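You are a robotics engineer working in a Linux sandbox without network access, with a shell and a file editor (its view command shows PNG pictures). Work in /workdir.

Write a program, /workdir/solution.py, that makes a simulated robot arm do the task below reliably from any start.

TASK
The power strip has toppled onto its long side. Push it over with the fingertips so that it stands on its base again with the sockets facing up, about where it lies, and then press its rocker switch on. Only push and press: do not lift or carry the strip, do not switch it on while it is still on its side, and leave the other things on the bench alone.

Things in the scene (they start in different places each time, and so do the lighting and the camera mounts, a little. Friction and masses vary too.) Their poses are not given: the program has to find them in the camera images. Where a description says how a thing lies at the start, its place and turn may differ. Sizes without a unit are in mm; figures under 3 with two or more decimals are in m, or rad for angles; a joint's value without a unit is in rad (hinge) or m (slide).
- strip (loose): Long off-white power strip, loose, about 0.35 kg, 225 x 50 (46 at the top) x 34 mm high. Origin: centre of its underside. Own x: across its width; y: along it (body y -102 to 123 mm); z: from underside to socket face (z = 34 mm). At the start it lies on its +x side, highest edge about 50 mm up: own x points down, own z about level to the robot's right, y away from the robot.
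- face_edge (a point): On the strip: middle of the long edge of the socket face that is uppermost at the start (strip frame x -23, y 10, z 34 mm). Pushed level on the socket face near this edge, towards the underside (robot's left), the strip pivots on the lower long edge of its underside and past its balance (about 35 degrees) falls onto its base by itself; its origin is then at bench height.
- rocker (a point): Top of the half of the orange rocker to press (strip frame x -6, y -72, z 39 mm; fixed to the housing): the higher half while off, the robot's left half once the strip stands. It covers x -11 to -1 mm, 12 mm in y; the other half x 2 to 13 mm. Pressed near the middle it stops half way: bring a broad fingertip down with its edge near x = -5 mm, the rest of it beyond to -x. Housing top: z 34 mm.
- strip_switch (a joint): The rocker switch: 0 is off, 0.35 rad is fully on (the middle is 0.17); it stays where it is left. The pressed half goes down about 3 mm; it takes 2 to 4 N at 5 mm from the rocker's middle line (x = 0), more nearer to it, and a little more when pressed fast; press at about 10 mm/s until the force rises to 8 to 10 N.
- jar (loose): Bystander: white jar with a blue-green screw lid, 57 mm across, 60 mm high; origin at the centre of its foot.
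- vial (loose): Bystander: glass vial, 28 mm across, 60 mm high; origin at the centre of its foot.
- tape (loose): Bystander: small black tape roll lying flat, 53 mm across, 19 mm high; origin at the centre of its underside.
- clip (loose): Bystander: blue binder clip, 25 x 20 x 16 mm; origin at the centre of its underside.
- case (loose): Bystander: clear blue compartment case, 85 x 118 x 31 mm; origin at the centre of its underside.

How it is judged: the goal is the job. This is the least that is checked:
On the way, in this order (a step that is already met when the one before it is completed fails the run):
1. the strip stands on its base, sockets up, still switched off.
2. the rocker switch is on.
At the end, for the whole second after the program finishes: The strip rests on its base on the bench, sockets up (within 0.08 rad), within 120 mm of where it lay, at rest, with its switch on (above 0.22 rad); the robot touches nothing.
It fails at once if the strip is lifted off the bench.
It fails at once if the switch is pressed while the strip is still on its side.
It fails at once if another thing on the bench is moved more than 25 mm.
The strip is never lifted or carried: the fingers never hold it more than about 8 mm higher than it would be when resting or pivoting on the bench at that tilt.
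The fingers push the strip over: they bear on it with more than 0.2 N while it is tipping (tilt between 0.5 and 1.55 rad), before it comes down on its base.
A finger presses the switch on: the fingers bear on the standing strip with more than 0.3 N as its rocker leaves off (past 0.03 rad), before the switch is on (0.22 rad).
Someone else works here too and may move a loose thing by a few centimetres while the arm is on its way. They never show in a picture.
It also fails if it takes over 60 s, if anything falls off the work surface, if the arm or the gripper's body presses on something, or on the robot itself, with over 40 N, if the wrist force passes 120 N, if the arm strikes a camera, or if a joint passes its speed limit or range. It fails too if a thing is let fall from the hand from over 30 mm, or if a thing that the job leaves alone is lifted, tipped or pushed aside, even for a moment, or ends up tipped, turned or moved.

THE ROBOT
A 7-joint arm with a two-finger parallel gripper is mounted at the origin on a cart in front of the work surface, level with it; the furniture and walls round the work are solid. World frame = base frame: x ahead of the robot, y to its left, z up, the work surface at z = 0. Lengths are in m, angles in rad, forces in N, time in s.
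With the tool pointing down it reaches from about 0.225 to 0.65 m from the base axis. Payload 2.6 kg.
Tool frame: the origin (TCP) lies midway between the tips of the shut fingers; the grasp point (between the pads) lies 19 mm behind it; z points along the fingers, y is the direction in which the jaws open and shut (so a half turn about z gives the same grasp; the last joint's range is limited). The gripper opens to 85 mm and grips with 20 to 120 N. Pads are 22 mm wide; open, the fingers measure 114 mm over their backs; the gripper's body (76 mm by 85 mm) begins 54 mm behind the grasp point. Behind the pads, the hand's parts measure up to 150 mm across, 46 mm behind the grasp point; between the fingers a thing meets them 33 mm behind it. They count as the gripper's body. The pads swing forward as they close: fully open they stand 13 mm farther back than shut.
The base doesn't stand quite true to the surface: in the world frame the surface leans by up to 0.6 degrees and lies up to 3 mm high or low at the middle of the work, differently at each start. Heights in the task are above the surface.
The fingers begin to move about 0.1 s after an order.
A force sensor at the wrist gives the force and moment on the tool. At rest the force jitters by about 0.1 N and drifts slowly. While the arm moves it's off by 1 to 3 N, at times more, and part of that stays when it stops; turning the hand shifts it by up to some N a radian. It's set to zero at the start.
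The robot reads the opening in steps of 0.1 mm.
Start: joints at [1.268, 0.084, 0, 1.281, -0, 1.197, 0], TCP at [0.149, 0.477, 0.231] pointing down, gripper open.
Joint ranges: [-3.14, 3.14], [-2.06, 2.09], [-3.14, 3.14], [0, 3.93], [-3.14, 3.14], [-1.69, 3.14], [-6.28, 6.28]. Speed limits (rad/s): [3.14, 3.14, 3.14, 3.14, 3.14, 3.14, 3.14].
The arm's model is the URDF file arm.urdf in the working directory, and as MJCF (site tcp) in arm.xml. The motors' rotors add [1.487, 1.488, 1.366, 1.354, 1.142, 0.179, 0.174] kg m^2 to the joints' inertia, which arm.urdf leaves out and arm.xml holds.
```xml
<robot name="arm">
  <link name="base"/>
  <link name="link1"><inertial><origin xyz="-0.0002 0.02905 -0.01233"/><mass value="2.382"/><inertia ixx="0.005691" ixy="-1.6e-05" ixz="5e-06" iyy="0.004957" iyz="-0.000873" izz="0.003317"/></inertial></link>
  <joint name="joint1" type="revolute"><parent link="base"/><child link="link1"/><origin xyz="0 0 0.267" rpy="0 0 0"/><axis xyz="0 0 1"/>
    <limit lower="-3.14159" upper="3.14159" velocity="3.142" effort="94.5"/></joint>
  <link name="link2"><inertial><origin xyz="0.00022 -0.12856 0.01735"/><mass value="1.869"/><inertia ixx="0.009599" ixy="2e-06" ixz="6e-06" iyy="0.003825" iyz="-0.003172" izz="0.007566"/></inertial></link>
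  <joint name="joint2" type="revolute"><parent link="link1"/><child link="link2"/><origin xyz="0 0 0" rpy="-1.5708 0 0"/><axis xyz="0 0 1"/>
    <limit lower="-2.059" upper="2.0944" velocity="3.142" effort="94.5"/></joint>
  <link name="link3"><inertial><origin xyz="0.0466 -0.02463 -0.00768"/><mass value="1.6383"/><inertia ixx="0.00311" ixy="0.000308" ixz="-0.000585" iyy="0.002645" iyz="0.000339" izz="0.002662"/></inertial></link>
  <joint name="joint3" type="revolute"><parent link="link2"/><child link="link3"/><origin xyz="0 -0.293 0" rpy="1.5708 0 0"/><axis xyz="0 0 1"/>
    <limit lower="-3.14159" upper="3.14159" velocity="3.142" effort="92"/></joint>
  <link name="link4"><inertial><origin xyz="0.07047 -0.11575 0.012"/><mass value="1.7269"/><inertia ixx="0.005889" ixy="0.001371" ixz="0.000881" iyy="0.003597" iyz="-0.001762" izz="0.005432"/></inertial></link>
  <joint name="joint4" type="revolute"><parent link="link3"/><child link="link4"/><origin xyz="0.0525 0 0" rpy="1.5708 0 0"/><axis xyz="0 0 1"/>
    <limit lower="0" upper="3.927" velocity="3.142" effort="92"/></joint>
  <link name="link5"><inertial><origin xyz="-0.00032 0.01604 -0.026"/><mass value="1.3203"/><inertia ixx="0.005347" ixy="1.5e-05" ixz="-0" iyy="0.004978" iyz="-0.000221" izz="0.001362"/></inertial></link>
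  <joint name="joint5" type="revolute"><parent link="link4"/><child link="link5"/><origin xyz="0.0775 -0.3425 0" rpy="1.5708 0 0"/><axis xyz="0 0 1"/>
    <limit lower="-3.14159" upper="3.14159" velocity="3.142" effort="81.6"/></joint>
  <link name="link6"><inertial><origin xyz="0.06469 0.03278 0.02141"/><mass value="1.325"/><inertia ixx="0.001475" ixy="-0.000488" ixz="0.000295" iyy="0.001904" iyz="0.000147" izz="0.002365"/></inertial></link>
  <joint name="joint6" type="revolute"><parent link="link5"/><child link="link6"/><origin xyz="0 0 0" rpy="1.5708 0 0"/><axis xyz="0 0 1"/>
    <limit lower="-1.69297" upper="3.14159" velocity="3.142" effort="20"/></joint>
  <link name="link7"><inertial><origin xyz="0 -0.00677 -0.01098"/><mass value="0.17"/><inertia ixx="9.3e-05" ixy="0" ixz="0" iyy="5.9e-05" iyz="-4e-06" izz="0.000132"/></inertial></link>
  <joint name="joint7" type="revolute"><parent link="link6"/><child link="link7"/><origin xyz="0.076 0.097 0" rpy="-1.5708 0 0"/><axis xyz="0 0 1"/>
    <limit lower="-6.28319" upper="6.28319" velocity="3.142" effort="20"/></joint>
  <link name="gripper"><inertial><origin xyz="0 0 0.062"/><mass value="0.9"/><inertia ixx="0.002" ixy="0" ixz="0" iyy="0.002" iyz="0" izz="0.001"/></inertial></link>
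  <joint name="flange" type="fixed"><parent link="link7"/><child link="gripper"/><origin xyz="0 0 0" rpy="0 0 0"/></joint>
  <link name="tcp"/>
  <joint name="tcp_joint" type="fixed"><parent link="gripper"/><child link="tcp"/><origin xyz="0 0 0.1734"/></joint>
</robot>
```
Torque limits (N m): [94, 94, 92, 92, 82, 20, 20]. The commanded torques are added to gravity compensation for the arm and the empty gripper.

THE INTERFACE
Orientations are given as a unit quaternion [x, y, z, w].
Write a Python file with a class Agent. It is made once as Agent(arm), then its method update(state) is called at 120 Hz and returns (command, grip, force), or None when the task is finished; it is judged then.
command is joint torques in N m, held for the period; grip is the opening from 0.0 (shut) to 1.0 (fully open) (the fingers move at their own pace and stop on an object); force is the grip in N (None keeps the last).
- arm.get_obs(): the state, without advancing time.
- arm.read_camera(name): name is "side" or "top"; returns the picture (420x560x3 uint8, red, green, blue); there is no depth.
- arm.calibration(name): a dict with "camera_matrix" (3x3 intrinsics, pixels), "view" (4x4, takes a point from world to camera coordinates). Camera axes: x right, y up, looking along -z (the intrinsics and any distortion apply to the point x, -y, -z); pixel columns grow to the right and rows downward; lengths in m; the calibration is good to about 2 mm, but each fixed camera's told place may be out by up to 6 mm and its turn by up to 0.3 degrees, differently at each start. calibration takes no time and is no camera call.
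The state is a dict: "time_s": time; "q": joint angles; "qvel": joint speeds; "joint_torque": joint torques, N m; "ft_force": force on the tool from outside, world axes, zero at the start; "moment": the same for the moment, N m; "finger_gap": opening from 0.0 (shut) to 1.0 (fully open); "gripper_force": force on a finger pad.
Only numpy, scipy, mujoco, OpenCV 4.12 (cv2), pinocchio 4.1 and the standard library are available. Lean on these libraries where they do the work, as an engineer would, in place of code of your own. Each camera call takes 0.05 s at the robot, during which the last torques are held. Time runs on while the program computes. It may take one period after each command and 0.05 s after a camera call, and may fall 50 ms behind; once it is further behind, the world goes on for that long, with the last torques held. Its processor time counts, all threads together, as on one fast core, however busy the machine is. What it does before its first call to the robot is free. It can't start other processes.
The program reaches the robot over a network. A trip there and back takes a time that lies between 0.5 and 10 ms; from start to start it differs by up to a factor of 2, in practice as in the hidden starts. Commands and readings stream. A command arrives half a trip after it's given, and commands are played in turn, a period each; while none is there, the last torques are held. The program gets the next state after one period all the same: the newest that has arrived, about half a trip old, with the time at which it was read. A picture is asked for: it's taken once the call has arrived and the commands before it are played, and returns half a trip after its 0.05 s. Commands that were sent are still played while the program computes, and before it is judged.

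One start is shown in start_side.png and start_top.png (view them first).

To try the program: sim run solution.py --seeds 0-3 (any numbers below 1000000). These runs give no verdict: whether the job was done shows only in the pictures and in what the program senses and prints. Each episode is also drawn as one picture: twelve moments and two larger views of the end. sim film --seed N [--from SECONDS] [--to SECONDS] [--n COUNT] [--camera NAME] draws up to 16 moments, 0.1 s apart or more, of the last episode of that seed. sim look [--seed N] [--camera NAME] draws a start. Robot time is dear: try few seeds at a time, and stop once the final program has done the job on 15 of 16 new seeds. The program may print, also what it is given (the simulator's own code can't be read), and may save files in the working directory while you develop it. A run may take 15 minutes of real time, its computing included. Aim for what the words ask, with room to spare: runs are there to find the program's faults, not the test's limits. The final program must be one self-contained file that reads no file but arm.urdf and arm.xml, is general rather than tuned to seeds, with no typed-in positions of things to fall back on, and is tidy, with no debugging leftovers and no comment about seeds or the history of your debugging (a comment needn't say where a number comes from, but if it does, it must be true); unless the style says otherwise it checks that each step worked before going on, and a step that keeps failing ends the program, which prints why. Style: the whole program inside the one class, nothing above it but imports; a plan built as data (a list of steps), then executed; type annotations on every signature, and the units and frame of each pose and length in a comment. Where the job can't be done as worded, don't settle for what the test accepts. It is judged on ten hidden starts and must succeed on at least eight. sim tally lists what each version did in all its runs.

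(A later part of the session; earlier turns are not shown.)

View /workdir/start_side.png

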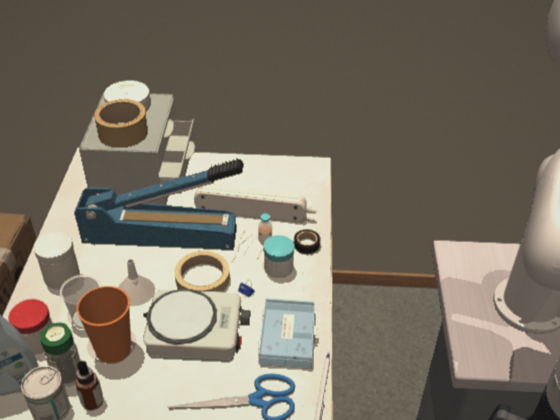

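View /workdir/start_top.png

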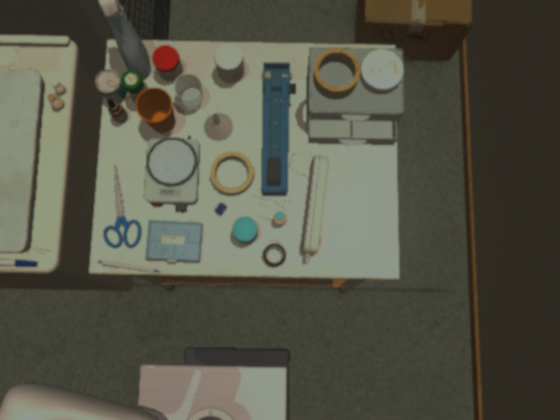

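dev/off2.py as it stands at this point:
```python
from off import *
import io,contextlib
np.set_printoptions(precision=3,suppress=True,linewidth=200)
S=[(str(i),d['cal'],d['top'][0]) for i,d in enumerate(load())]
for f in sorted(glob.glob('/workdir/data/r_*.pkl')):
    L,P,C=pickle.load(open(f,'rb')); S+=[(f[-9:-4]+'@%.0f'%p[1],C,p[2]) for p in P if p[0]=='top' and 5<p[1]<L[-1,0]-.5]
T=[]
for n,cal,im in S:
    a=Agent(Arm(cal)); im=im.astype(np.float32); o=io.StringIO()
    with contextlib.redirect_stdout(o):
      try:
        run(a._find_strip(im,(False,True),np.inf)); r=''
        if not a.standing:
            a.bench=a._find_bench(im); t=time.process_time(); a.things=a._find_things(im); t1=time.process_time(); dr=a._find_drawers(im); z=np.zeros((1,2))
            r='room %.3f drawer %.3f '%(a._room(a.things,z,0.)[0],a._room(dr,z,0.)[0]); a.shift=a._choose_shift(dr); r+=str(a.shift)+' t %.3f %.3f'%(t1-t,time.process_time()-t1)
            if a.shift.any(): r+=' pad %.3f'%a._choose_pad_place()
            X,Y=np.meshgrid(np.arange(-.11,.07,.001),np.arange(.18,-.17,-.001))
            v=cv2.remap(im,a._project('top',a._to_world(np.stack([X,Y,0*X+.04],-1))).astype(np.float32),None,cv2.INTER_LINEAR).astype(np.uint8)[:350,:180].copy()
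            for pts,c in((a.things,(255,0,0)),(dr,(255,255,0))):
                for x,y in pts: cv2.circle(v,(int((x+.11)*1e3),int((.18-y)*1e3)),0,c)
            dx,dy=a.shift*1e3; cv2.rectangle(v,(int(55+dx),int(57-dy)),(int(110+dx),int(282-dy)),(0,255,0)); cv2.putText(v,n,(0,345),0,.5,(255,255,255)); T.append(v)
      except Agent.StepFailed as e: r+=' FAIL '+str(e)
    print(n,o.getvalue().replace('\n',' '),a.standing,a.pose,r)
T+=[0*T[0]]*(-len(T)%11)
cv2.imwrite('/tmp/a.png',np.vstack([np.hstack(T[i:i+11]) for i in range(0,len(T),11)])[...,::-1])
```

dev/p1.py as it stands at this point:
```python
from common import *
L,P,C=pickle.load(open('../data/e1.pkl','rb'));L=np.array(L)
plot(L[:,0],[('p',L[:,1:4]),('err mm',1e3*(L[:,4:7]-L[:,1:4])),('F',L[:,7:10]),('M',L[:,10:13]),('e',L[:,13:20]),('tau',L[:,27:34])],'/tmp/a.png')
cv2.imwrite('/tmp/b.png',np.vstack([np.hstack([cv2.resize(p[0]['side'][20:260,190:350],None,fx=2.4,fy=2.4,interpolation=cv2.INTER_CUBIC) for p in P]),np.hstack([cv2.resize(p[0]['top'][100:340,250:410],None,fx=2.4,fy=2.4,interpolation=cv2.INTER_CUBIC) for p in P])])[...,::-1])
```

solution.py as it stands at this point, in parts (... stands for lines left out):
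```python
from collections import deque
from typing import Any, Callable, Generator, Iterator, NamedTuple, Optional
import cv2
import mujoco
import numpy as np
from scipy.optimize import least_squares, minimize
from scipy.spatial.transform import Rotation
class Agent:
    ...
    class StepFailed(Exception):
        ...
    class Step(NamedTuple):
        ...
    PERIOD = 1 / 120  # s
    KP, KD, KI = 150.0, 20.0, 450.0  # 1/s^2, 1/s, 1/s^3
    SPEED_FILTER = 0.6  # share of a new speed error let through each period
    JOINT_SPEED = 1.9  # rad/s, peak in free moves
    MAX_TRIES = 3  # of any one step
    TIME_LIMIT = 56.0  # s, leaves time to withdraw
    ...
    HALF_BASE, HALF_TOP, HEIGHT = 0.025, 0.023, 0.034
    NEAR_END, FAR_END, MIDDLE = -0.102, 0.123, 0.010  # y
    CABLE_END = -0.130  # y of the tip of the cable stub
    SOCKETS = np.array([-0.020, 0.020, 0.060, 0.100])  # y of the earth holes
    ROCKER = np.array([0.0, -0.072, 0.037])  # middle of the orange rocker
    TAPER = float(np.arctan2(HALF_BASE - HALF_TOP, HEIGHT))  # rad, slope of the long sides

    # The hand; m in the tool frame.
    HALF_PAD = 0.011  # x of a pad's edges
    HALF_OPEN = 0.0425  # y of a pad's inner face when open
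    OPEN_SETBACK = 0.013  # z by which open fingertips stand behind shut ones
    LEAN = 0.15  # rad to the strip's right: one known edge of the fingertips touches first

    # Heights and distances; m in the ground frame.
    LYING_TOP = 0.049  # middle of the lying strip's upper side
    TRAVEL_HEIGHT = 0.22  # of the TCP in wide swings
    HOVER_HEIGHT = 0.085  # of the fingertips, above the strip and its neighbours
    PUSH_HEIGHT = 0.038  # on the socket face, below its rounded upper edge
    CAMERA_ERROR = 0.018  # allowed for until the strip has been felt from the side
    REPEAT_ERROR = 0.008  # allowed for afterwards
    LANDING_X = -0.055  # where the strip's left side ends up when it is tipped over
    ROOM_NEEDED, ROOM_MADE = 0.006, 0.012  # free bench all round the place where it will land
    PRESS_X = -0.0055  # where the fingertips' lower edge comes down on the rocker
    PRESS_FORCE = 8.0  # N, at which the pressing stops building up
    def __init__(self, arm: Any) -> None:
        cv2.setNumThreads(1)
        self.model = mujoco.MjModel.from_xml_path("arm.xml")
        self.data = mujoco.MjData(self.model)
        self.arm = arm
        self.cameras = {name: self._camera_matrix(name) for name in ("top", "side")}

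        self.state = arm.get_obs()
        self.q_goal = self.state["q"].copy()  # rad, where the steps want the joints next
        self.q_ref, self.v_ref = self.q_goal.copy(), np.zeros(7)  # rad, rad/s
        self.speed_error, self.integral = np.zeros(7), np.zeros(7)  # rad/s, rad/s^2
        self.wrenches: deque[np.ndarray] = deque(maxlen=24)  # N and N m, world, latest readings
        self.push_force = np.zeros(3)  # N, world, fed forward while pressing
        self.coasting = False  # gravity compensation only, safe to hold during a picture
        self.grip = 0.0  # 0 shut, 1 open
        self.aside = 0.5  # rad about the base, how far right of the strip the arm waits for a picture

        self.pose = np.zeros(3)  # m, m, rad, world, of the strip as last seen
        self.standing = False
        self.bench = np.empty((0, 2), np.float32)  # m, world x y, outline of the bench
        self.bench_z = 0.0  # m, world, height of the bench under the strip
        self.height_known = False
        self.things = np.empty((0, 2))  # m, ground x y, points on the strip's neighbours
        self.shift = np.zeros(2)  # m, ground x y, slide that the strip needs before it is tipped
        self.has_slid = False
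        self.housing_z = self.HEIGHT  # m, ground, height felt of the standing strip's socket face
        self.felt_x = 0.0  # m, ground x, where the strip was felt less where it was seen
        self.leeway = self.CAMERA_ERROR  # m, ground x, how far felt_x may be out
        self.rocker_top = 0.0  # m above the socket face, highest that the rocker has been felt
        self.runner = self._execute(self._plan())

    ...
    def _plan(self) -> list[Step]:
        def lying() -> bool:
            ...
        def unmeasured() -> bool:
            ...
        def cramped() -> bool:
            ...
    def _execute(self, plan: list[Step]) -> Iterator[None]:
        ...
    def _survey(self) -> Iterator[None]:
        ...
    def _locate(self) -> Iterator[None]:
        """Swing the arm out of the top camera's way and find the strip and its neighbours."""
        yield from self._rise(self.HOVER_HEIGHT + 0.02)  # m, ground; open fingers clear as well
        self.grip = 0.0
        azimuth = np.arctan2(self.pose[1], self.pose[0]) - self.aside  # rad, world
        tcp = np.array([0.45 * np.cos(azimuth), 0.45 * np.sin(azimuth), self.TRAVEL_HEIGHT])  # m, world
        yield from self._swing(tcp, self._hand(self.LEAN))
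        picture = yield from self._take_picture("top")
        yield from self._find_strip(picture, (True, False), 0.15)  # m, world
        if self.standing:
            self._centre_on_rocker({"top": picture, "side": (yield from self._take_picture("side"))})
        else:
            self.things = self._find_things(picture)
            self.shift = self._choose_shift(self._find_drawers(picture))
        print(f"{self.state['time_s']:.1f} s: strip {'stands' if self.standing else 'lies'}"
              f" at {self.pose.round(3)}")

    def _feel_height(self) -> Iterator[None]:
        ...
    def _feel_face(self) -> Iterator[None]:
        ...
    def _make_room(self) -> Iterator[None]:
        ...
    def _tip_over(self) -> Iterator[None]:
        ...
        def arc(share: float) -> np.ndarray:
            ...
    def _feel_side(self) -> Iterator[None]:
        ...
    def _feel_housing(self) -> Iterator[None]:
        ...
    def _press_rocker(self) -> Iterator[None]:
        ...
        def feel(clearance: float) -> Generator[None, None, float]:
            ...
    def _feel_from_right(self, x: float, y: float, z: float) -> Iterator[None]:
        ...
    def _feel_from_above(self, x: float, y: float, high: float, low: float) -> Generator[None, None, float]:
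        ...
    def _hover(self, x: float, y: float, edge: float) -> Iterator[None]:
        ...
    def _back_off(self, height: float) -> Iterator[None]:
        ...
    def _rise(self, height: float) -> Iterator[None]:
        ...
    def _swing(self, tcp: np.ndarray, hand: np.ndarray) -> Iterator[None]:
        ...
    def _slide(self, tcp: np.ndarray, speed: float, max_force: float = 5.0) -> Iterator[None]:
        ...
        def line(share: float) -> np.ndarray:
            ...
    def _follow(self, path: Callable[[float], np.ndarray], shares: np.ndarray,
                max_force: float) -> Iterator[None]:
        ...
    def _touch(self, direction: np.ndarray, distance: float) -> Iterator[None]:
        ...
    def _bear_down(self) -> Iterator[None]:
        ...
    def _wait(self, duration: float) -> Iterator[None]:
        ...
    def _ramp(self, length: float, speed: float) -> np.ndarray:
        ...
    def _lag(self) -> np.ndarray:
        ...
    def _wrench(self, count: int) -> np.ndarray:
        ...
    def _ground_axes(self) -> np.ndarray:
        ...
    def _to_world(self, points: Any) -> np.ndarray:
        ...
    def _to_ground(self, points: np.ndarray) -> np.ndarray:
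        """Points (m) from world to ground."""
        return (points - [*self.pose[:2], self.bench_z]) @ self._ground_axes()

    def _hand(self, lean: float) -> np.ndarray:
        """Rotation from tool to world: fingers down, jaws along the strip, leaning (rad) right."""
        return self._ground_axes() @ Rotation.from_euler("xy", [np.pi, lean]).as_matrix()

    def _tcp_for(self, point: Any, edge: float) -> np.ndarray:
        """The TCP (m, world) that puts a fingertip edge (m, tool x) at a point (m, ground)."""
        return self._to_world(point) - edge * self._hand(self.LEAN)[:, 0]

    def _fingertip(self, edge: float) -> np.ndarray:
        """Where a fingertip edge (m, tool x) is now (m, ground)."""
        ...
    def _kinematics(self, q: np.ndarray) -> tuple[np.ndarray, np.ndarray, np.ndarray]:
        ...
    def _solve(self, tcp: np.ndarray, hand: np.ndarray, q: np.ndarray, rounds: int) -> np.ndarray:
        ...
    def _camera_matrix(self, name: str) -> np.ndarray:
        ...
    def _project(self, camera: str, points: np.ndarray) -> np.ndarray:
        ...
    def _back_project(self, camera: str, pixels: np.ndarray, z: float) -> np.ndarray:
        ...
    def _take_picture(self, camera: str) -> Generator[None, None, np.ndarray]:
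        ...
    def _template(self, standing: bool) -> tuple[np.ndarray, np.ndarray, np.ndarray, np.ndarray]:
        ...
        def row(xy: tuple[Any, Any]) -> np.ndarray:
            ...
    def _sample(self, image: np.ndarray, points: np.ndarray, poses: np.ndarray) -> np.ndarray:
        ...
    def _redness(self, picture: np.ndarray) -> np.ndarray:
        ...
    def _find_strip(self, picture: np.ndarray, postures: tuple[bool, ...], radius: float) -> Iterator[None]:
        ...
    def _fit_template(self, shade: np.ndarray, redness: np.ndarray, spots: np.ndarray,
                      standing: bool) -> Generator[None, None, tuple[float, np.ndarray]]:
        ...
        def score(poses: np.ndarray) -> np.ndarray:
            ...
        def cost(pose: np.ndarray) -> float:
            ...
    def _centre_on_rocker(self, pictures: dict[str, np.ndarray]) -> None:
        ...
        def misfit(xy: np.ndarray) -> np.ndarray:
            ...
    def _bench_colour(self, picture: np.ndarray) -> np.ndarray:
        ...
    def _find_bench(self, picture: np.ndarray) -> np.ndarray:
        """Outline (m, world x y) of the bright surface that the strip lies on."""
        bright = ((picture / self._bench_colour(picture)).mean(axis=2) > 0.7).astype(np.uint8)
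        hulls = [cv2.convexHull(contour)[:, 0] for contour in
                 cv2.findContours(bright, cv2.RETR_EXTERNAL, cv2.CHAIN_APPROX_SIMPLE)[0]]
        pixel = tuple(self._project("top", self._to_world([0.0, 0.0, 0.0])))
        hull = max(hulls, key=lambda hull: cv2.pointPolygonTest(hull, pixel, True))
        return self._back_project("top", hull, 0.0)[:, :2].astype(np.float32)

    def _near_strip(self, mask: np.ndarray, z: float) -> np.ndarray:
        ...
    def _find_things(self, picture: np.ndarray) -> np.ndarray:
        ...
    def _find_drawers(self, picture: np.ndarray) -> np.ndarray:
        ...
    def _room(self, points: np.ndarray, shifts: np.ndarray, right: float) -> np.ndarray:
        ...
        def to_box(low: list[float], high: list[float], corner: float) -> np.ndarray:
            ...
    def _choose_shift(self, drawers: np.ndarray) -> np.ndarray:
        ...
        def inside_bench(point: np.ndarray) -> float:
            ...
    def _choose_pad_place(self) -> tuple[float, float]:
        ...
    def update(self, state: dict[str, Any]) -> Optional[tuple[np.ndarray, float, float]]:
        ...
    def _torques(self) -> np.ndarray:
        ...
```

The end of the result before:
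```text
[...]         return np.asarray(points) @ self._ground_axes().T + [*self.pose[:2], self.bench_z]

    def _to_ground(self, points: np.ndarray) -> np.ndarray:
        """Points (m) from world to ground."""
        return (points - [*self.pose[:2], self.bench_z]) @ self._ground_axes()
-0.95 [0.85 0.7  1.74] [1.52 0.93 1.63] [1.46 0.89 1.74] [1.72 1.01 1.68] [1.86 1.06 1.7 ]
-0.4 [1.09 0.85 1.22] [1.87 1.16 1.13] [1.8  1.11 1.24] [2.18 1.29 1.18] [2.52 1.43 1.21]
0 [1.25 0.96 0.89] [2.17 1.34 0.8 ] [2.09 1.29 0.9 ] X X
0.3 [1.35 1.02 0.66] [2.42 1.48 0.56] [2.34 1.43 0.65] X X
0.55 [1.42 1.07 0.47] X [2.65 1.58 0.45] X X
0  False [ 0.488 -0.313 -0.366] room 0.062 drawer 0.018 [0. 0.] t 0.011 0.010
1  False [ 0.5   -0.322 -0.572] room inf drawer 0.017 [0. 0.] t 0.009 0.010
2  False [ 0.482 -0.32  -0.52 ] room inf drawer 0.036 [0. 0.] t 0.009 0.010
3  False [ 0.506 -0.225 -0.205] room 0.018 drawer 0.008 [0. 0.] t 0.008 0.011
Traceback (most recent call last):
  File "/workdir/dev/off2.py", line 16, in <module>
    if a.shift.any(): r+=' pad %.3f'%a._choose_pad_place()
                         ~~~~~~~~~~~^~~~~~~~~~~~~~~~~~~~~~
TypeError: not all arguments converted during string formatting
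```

```bash
cd /workdir; python - <<'E'
s=open('solution.py').read()
def rep(a,b):
    global s
    assert s.count(a)==1,a
    s=s.replace(a,b)
s=s.replace("self.LEAN","self.lean")
rep('''    LEAN = 0.15  # rad to the strip's right: one known edge of the fingertips touches first
''','''    WRIST_SETBACK = 0.27  # z by which the wrist stands behind the fingertips
    LEANS = (0.15, 0.08, 0.0)  # rad to the strip's right, so that a known fingertip edge touches first
''')
rep("        self.aside = 0.5 ","        self.lean = self.LEANS[0]  # rad, about ground y\n        self.aside = 0.5 ")
rep('''        print(f"{self.state['time_s']:.1f} s: strip {''','''        self.lean = self._choose_lean()
        print(f"{self.state['time_s']:.1f} s: strip {''')
rep('''    def _tcp_for(''','''    def _choose_lean(self) -> float:
        """The greatest lean (rad) at which the arm can work beside the strip without being at full stretch."""
        x = self.HEIGHT + self.CAMERA_ERROR + self.HALF_PAD  # m, ground, of the TCP beside the strip
        y = self.ROCKER[1] if self.standing else self.MIDDLE  # m, ground
        for lean in self.LEANS:
            wrist = self._to_world([x + self.WRIST_SETBACK * np.sin(lean), y, 0.0])  # m, world
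            if np.hypot(wrist[0], wrist[1]) < 0.70:  # m, world
                break
        return lean

    def _tcp_for(''')
rep('''        hull = max(hulls, key=lambda hull: cv2.pointPolygonTest(hull, pixel, True))
''','''        hull = hulls[np.argmax([cv2.pointPolygonTest(hull, pixel, True) for hull in hulls])]
''')
open('solution.py','w').write(s)
E
grep -o '    def _[a-z_]*' solution.py | sort | uniq -d; python -m pyflakes solution.py 2>/dev/null; sed -i "s/' pad %.3f'%a/' pad %.3f %.3f'%a/" dev/off2.py; (cd dev; python off2.py | cut -c1-130 | grep -c FAIL); time sim run solution.py --seeds 200-207
```

```text
0
seed 200: ran (31.36 s)
  peaks (forces smoothed over 0.04 s; joint_speed as a share of its limit): {'wrist_N': 8.53, 'joint_speed': 0.61}
  printed:
    3.9 s: strip lies at [ 0.466 -0.319 -0.122]
    8.7 s: strip lies at [ 0.465 -0.319 -0.116]
    17.8 s: strip stands at [ 0.468 -0.29  -0.123]
    29.0 s: rocker pressed from 4.6 to 1.1 mm above the socket face
    Done: the strip stands on its base and its switch is on.
seed 201: ran (30.98 s)
  peaks (forces smoothed over 0.04 s; joint_speed as a share of its limit): {'wrist_N': 8.46, 'joint_speed': 0.61}
  printed:
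    3.8 s: strip lies at [ 0.481 -0.276  0.1  ]
    9.0 s: strip lies at [ 0.48  -0.276  0.104]
    17.3 s: strip stands at [ 0.483 -0.249  0.085]
    28.6 s: rocker pressed from 4.7 to 1.1 mm above the socket face
    Done: the strip stands on its base and its switch is on.
seed 202: ran (30.78 s)
  peaks (forces smoothed over 0.04 s; joint_speed as a share of its limit): {'wrist_N': 8.13, 'joint_speed': 0.61}
  printed:
    3.5 s: strip lies at [ 0.468 -0.279  0.053]
    8.6 s: strip lies at [ 0.467 -0.279  0.053]
    17.3 s: strip stands at [ 0.465 -0.25   0.047]
    28.4 s: rocker pressed from 4.9 to 1.3 mm above the socket face
    Done: the strip stands on its base and its switch is on.
seed 203: ran (35.4 s)
  peaks (forces smoothed over 0.04 s; joint_speed as a share of its limit): {'wrist_N': 8.43, 'joint_speed': 0.61}; upsets: ['strip was moved 23 mm at 4.2 s']
  printed:
    3.7 s: strip lies at [ 0.473 -0.339 -0.104]
    8.4 s: strip lies at [ 0.466 -0.319 -0.118]
    8.4 s: 'feel height' failed: the strip was moved while the hand was on its way
    9.3 s: strip lies at [ 0.464 -0.319 -0.108]
    13.8 s: strip lies at [ 0.465 -0.319 -0.111]
    21.7 s: strip stands at [ 0.465 -0.289 -0.114]
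    33.0 s: rocker pressed from 4.7 to 1.2 mm above the socket face
    Done: the strip stands on its base and its switch is on.
seed 204: ran (31.09 s)
  peaks (forces smoothed over 0.04 s; joint_speed as a share of its limit): {'wrist_N': 8.55, 'joint_speed': 0.61}
  printed:
    3.7 s: strip lies at [ 0.518 -0.271 -0.034]
    8.5 s: strip lies at [ 0.519 -0.27  -0.043]
    17.4 s: strip stands at [ 0.511 -0.242 -0.031]
    28.7 s: rocker pressed from 4.8 to 1.3 mm above the socket face
    Done: the strip stands on its base and its switch is on.
seed 205: ran (36.99 s)
  peaks (forces smoothed over 0.04 s; joint_speed as a share of its limit): {'wrist_N': 8.59, 'joint_speed': 0.61}; upsets: ['strip was moved 21 mm at 4.1 s']
  printed:
    3.6 s: strip lies at [ 0.507 -0.295 -0.126]
    7.5 s: 'feel height' failed: felt nothing where the strip was seen
    9.8 s: strip lies at [ 0.503 -0.316 -0.116]
    14.7 s: strip lies at [ 0.504 -0.317 -0.117]
    23.4 s: strip stands at [ 0.512 -0.288 -0.129]
    34.6 s: rocker pressed from 4.8 to 1.2 mm above the socket face
    Done: the strip stands on its base and its switch is on.
seed 206: ran (48.13 s)
  peaks (forces smoothed over 0.04 s; joint_speed as a share of its limit): {'wrist_N': 8.05, 'joint_speed': 0.61}; upsets: ['strip was moved 22 mm at 4.1 s']
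  printed:
    3.6 s: strip lies at [ 0.515 -0.285 -0.513]
    8.8 s: strip lies at [ 0.506 -0.264 -0.515]
    8.8 s: 'feel height' failed: the strip was moved while the hand was on its way
    9.8 s: strip lies at [ 0.507 -0.264 -0.52 ]
    14.9 s: strip lies at [ 0.508 -0.265 -0.515]
    26.6 s: strip lies at [ 0.5   -0.281 -0.507]
    34.3 s: strip stands at [ 0.514 -0.258 -0.488]
    45.8 s: rocker pressed from 4.6 to 1.1 mm above the socket face
    Done: the strip stands on its base and its switch is on.
seed 207: ran (42.89 s)
  peaks (forces smoothed over 0.04 s; joint_speed as a share of its limit): {'wrist_N': 8.54, 'joint_speed': 0.61}; upsets: ['strip was moved 16 mm at 2.3 s']
  printed:
    4.0 s: strip lies at [ 0.503 -0.214  0.224]
    9.0 s: strip lies at [ 0.503 -0.215  0.232]
    21.7 s: strip lies at [ 0.499 -0.25   0.258]
    29.4 s: strip stands at [ 0.498 -0.222  0.249]
    40.5 s: rocker pressed from 5.1 to 1.5 mm above the socket face
    Done: the strip stands on its base and its switch is on.
seed 200 drawn, picture: /workdir/pics/film_55_200.png
seed 201 drawn, picture: /workdir/pics/film_55_201.png
seed 202 drawn, picture: /workdir/pics/film_55_202.png
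seed 203 drawn, picture: /workdir/pics/film_55_203.png
seed 204 drawn, picture: /workdir/pics/film_55_204.png
seed 205 drawn, picture: /workdir/pics/film_55_205.png
seed 206 drawn, picture: /workdir/pics/film_55_206.png
seed 207 drawn, picture: /workdir/pics/film_55_207.png
8 run

real	1m22.017s
user	0m0.022s
sys	0m0.009s
```

```bash
cd /workdir; sim run solution.py --seeds 208-215 | grep -v drawn; sim film --seed 207 --from 0 --to 60 --n 2 --camera side
```

```text
seed 208: ran (30.84 s)
  peaks (forces smoothed over 0.04 s; joint_speed as a share of its limit): {'wrist_N': 8.28, 'joint_speed': 0.61}
  printed:
    3.9 s: strip lies at [ 0.456 -0.261  0.112]
    8.7 s: strip lies at [ 0.457 -0.261  0.11 ]
    17.2 s: strip stands at [ 0.459 -0.232  0.119]
    28.5 s: rocker pressed from 4.9 to 1.3 mm above the socket face
    Done: the strip stands on its base and its switch is on.
seed 209: ran (42.48 s)
  peaks (forces smoothed over 0.04 s; joint_speed as a share of its limit): {'wrist_N': 8.64, 'joint_speed': 0.61}
  printed:
    3.8 s: strip lies at [ 0.469 -0.271 -0.699]
    8.6 s: strip lies at [ 0.469 -0.271 -0.701]
    21.3 s: strip lies at [ 0.447 -0.299 -0.713]
    28.9 s: strip stands at [ 0.466 -0.278 -0.706]
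    40.1 s: rocker pressed from 4.9 to 1.4 mm above the socket face
    Done: the strip stands on its base and its switch is on.
seed 210: ran (38.15 s)
  peaks (forces smoothed over 0.04 s; joint_speed as a share of its limit): {'wrist_N': 8.4, 'joint_speed': 0.61}; upsets: ['strip was moved 23 mm at 4.5 s']
  printed:
    4.0 s: strip lies at [ 0.506 -0.352 -0.005]
    9.0 s: strip lies at [ 0.488 -0.365  0.001]
    9.0 s: 'feel height' failed: the strip was moved while the hand was on its way
    10.0 s: strip lies at [ 0.489 -0.365 -0.001]
    15.1 s: strip lies at [ 0.489 -0.364 -0.001]
    24.7 s: strip stands at [ 0.491 -0.336 -0.009]
    35.8 s: rocker pressed from 4.8 to 1.3 mm above the socket face
    Done: the strip stands on its base and its switch is on.
seed 211: ran (42.11 s)
  peaks (forces smoothed over 0.04 s; joint_speed as a share of its limit): {'wrist_N': 8.39, 'joint_speed': 0.61}; upsets: ['strip was moved 22 mm at 2.2 s']
  printed:
    3.5 s: strip lies at [ 0.483 -0.214  0.075]
    8.6 s: strip lies at [ 0.483 -0.214  0.073]
    20.9 s: strip lies at [ 0.486 -0.247  0.078]
    28.6 s: strip stands at [ 0.481 -0.219  0.08 ]
    39.7 s: rocker pressed from 4.8 to 1.3 mm above the socket face
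    Done: the strip stands on its base and its switch is on.
seed 212: ran (41.63 s)
  peaks (forces smoothed over 0.04 s; joint_speed as a share of its limit): {'wrist_N': 8.42, 'joint_speed': 0.61}
  printed:
    3.4 s: strip lies at [ 0.476 -0.241  0.395]
    8.0 s: strip lies at [ 0.476 -0.241  0.384]
    20.5 s: strip lies at [ 0.487 -0.274  0.377]
    28.1 s: strip stands at [ 0.477 -0.248  0.37 ]
    39.2 s: rocker pressed from 4.6 to 1.1 mm above the socket face
    Done: the strip stands on its base and its switch is on.
seed 213: ran (31.08 s)
  peaks (forces smoothed over 0.04 s; joint_speed as a share of its limit): {'wrist_N': 8.33, 'joint_speed': 0.61}
  printed:
    3.9 s: strip lies at [ 0.48  -0.332 -0.046]
    8.8 s: strip lies at [ 0.481 -0.332 -0.045]
    17.2 s: strip stands at [ 0.478 -0.305 -0.041]
    28.7 s: rocker pressed from 4.6 to 1.1 mm above the socket face
    Done: the strip stands on its base and its switch is on.
seed 214: ran (31.57 s)
  peaks (forces smoothed over 0.04 s; joint_speed as a share of its limit): {'wrist_N': 8.46, 'joint_speed': 0.61}; upsets: ['strip was moved 24 mm at 2.5 s']
  printed:
    3.8 s: strip lies at [ 0.497 -0.346 -0.226]
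    8.9 s: strip lies at [ 0.495 -0.346 -0.224]
    18.0 s: strip stands at [ 0.507 -0.319 -0.235]
    29.2 s: rocker pressed from 4.7 to 1.2 mm above the socket face
    Done: the strip stands on its base and its switch is on.
seed 215: ran (29.97 s)
  peaks (forces smoothed over 0.04 s; joint_speed as a share of its limit): {'wrist_N': 8.61, 'joint_speed': 0.61}; upsets: ['strip was moved 25 mm at 2.1 s']
  printed:
    3.4 s: strip lies at [ 0.468 -0.268  0.215]
    8.1 s: strip lies at [ 0.468 -0.267  0.208]
    16.3 s: strip stands at [ 0.472 -0.238  0.201]
    27.6 s: rocker pressed from 5.0 to 1.5 mm above the socket face
    Done: the strip stands on its base and its switch is on.
8 run
picture: /workdir/pics/part_1_207.png
```

```bash
cd /workdir; cat > dev/chk.py <<'E'
import cv2,glob,numpy as np,subprocess
T=[]
for s in range(200,216):
    f=subprocess.run(f'sim film --seed {s} --from 0 --to 60 --n 2 --camera side',shell=True,capture_output=True,text=True).stdout.split()[-1]
    im=cv2.imread(f); w=im.shape[1]//2; a,b=im[:,:w],im[:,w:2*w]; h=im.shape[0]
    c=lambda x:cv2.resize(x[int(h*.3):int(h*.92),int(w*.28):int(w*.65)],(240,300),interpolation=cv2.INTER_CUBIC)
    v=np.hstack([c(b),np.clip(128+c(b).astype(int)-c(a),0,255).astype(np.uint8)]); cv2.putText(v,str(s),(0,16),0,.6,(0,255,255)); T.append(v)
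print(im.shape)
cv2.imwrite('/tmp/a.png',np.vstack([np.hstack(T[i:i+4]) for i in range(0,16,4)]))
E
python dev/chk.py; sim tally | tail -20; head -14 solution.py
```

View /tmp/a.png

```text
(450, 1200, 3)
versions 1-1: 2 runs
version 2, dev/grab.py: 22 runs, on seeds 2-23; peak wrist force 0 N, highest fall 0 mm, largest shift of a thing to be left alone 0 mm
version 3, dev/exp1.py: 1 runs, on seeds 0; peak wrist force 0 N, highest fall 0 mm, largest shift of a thing to be left alone 0 mm
version 4, dev/exp1.py: 1 runs, on seeds 0; peak wrist force 117 N, highest fall 0 mm, largest shift of a thing to be left alone 0 mm
version 5, dev/exp1.py: 1 runs, on seeds 0; peak wrist force 1 N, highest fall 0 mm, largest shift of a thing to be left alone 0 mm
version 6, dev/dbg.py: 1 runs, on seeds 0; peak wrist force 10 N, highest fall 4 mm, largest shift of a thing to be left alone 0 mm
version 7, dev/dbg.py: 2 runs, on seeds 0,16; peak wrist force 9 N, highest fall 4 mm, largest shift of a thing to be left alone 0 mm
version 8, dev/dbg.py: 4 runs, on seeds 4,13-14,23; peak wrist force 9 N, highest fall 3 mm, largest shift of a thing to be left alone 0 mm
version 9, dev/dbg_nodrawer.py: 1 runs, on seeds 4; peak wrist force 8 N, highest fall 3 mm, largest shift of a thing to be left alone 0 mm
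version 10, dev/dbg.py: 2 runs, on seeds 4,23; peak wrist force 9 N, highest fall 4 mm, largest shift of a thing to be left alone 0 mm
version 11, dev/dbg.py: 8 runs, on seeds 100-107; peak wrist force 16 N, highest fall 4 mm, largest shift of a thing to be left alone 0 mm
version 12, dev/dbg.py: 2 runs, on seeds 100,105; peak wrist force 9 N, highest fall 4 mm, largest shift of a thing to be left alone 0 mm
version 13, solution.py as it stands: 16 runs, on seeds 200-215; peak wrist force 9 N, highest fall 4 mm, largest shift of a thing to be left alone 0 mm
from collections import deque
from typing import Any, Callable, Generator, Iterator, NamedTuple, Optional

import cv2
import mujoco
import numpy as np
from scipy.optimize import least_squares, minimize
from scipy.spatial.transform import Rotation


class Agent:
    """Pushes a toppled power strip back onto its base, then presses its rocker switch on.

    The cameras find the strip and its neighbours to about a centimetre; light touches give the
```

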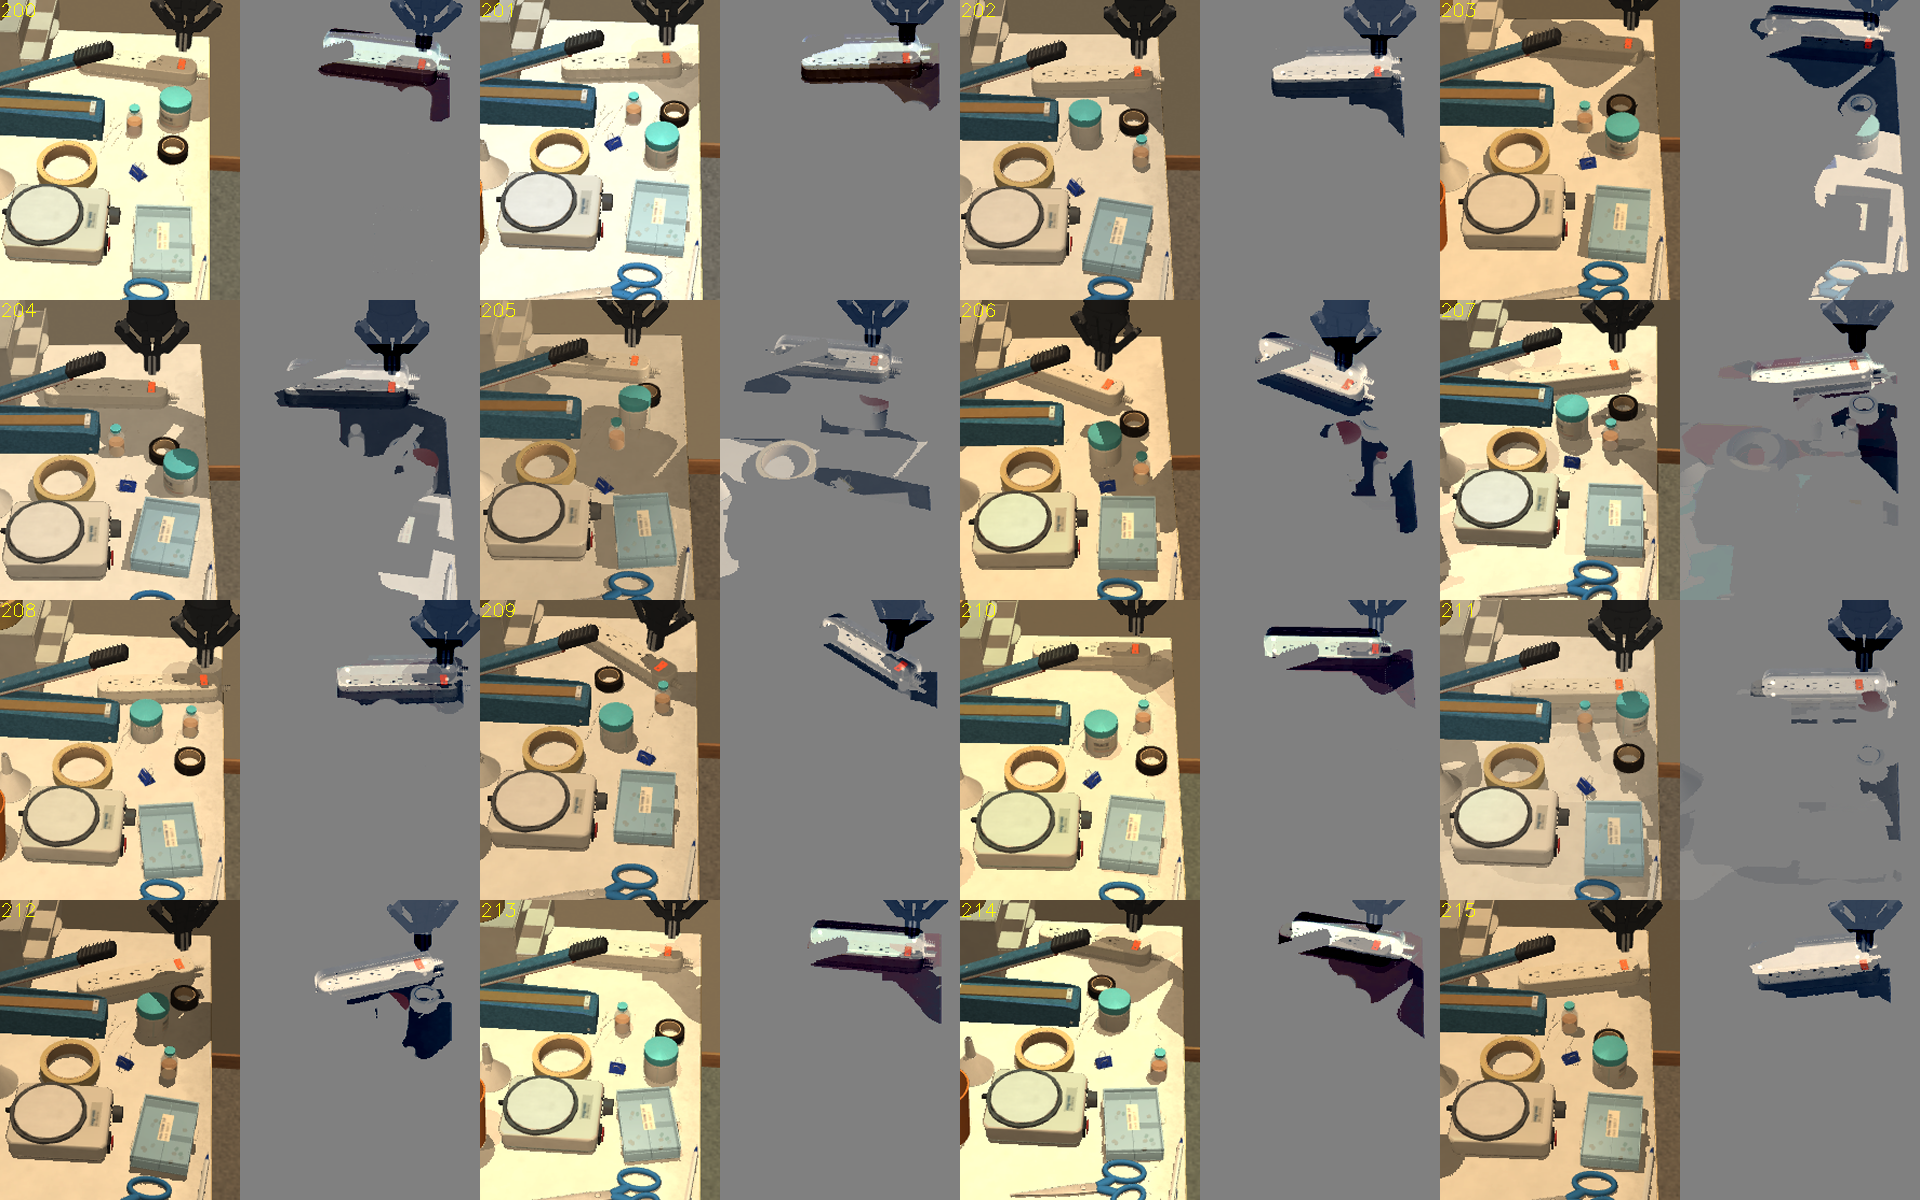

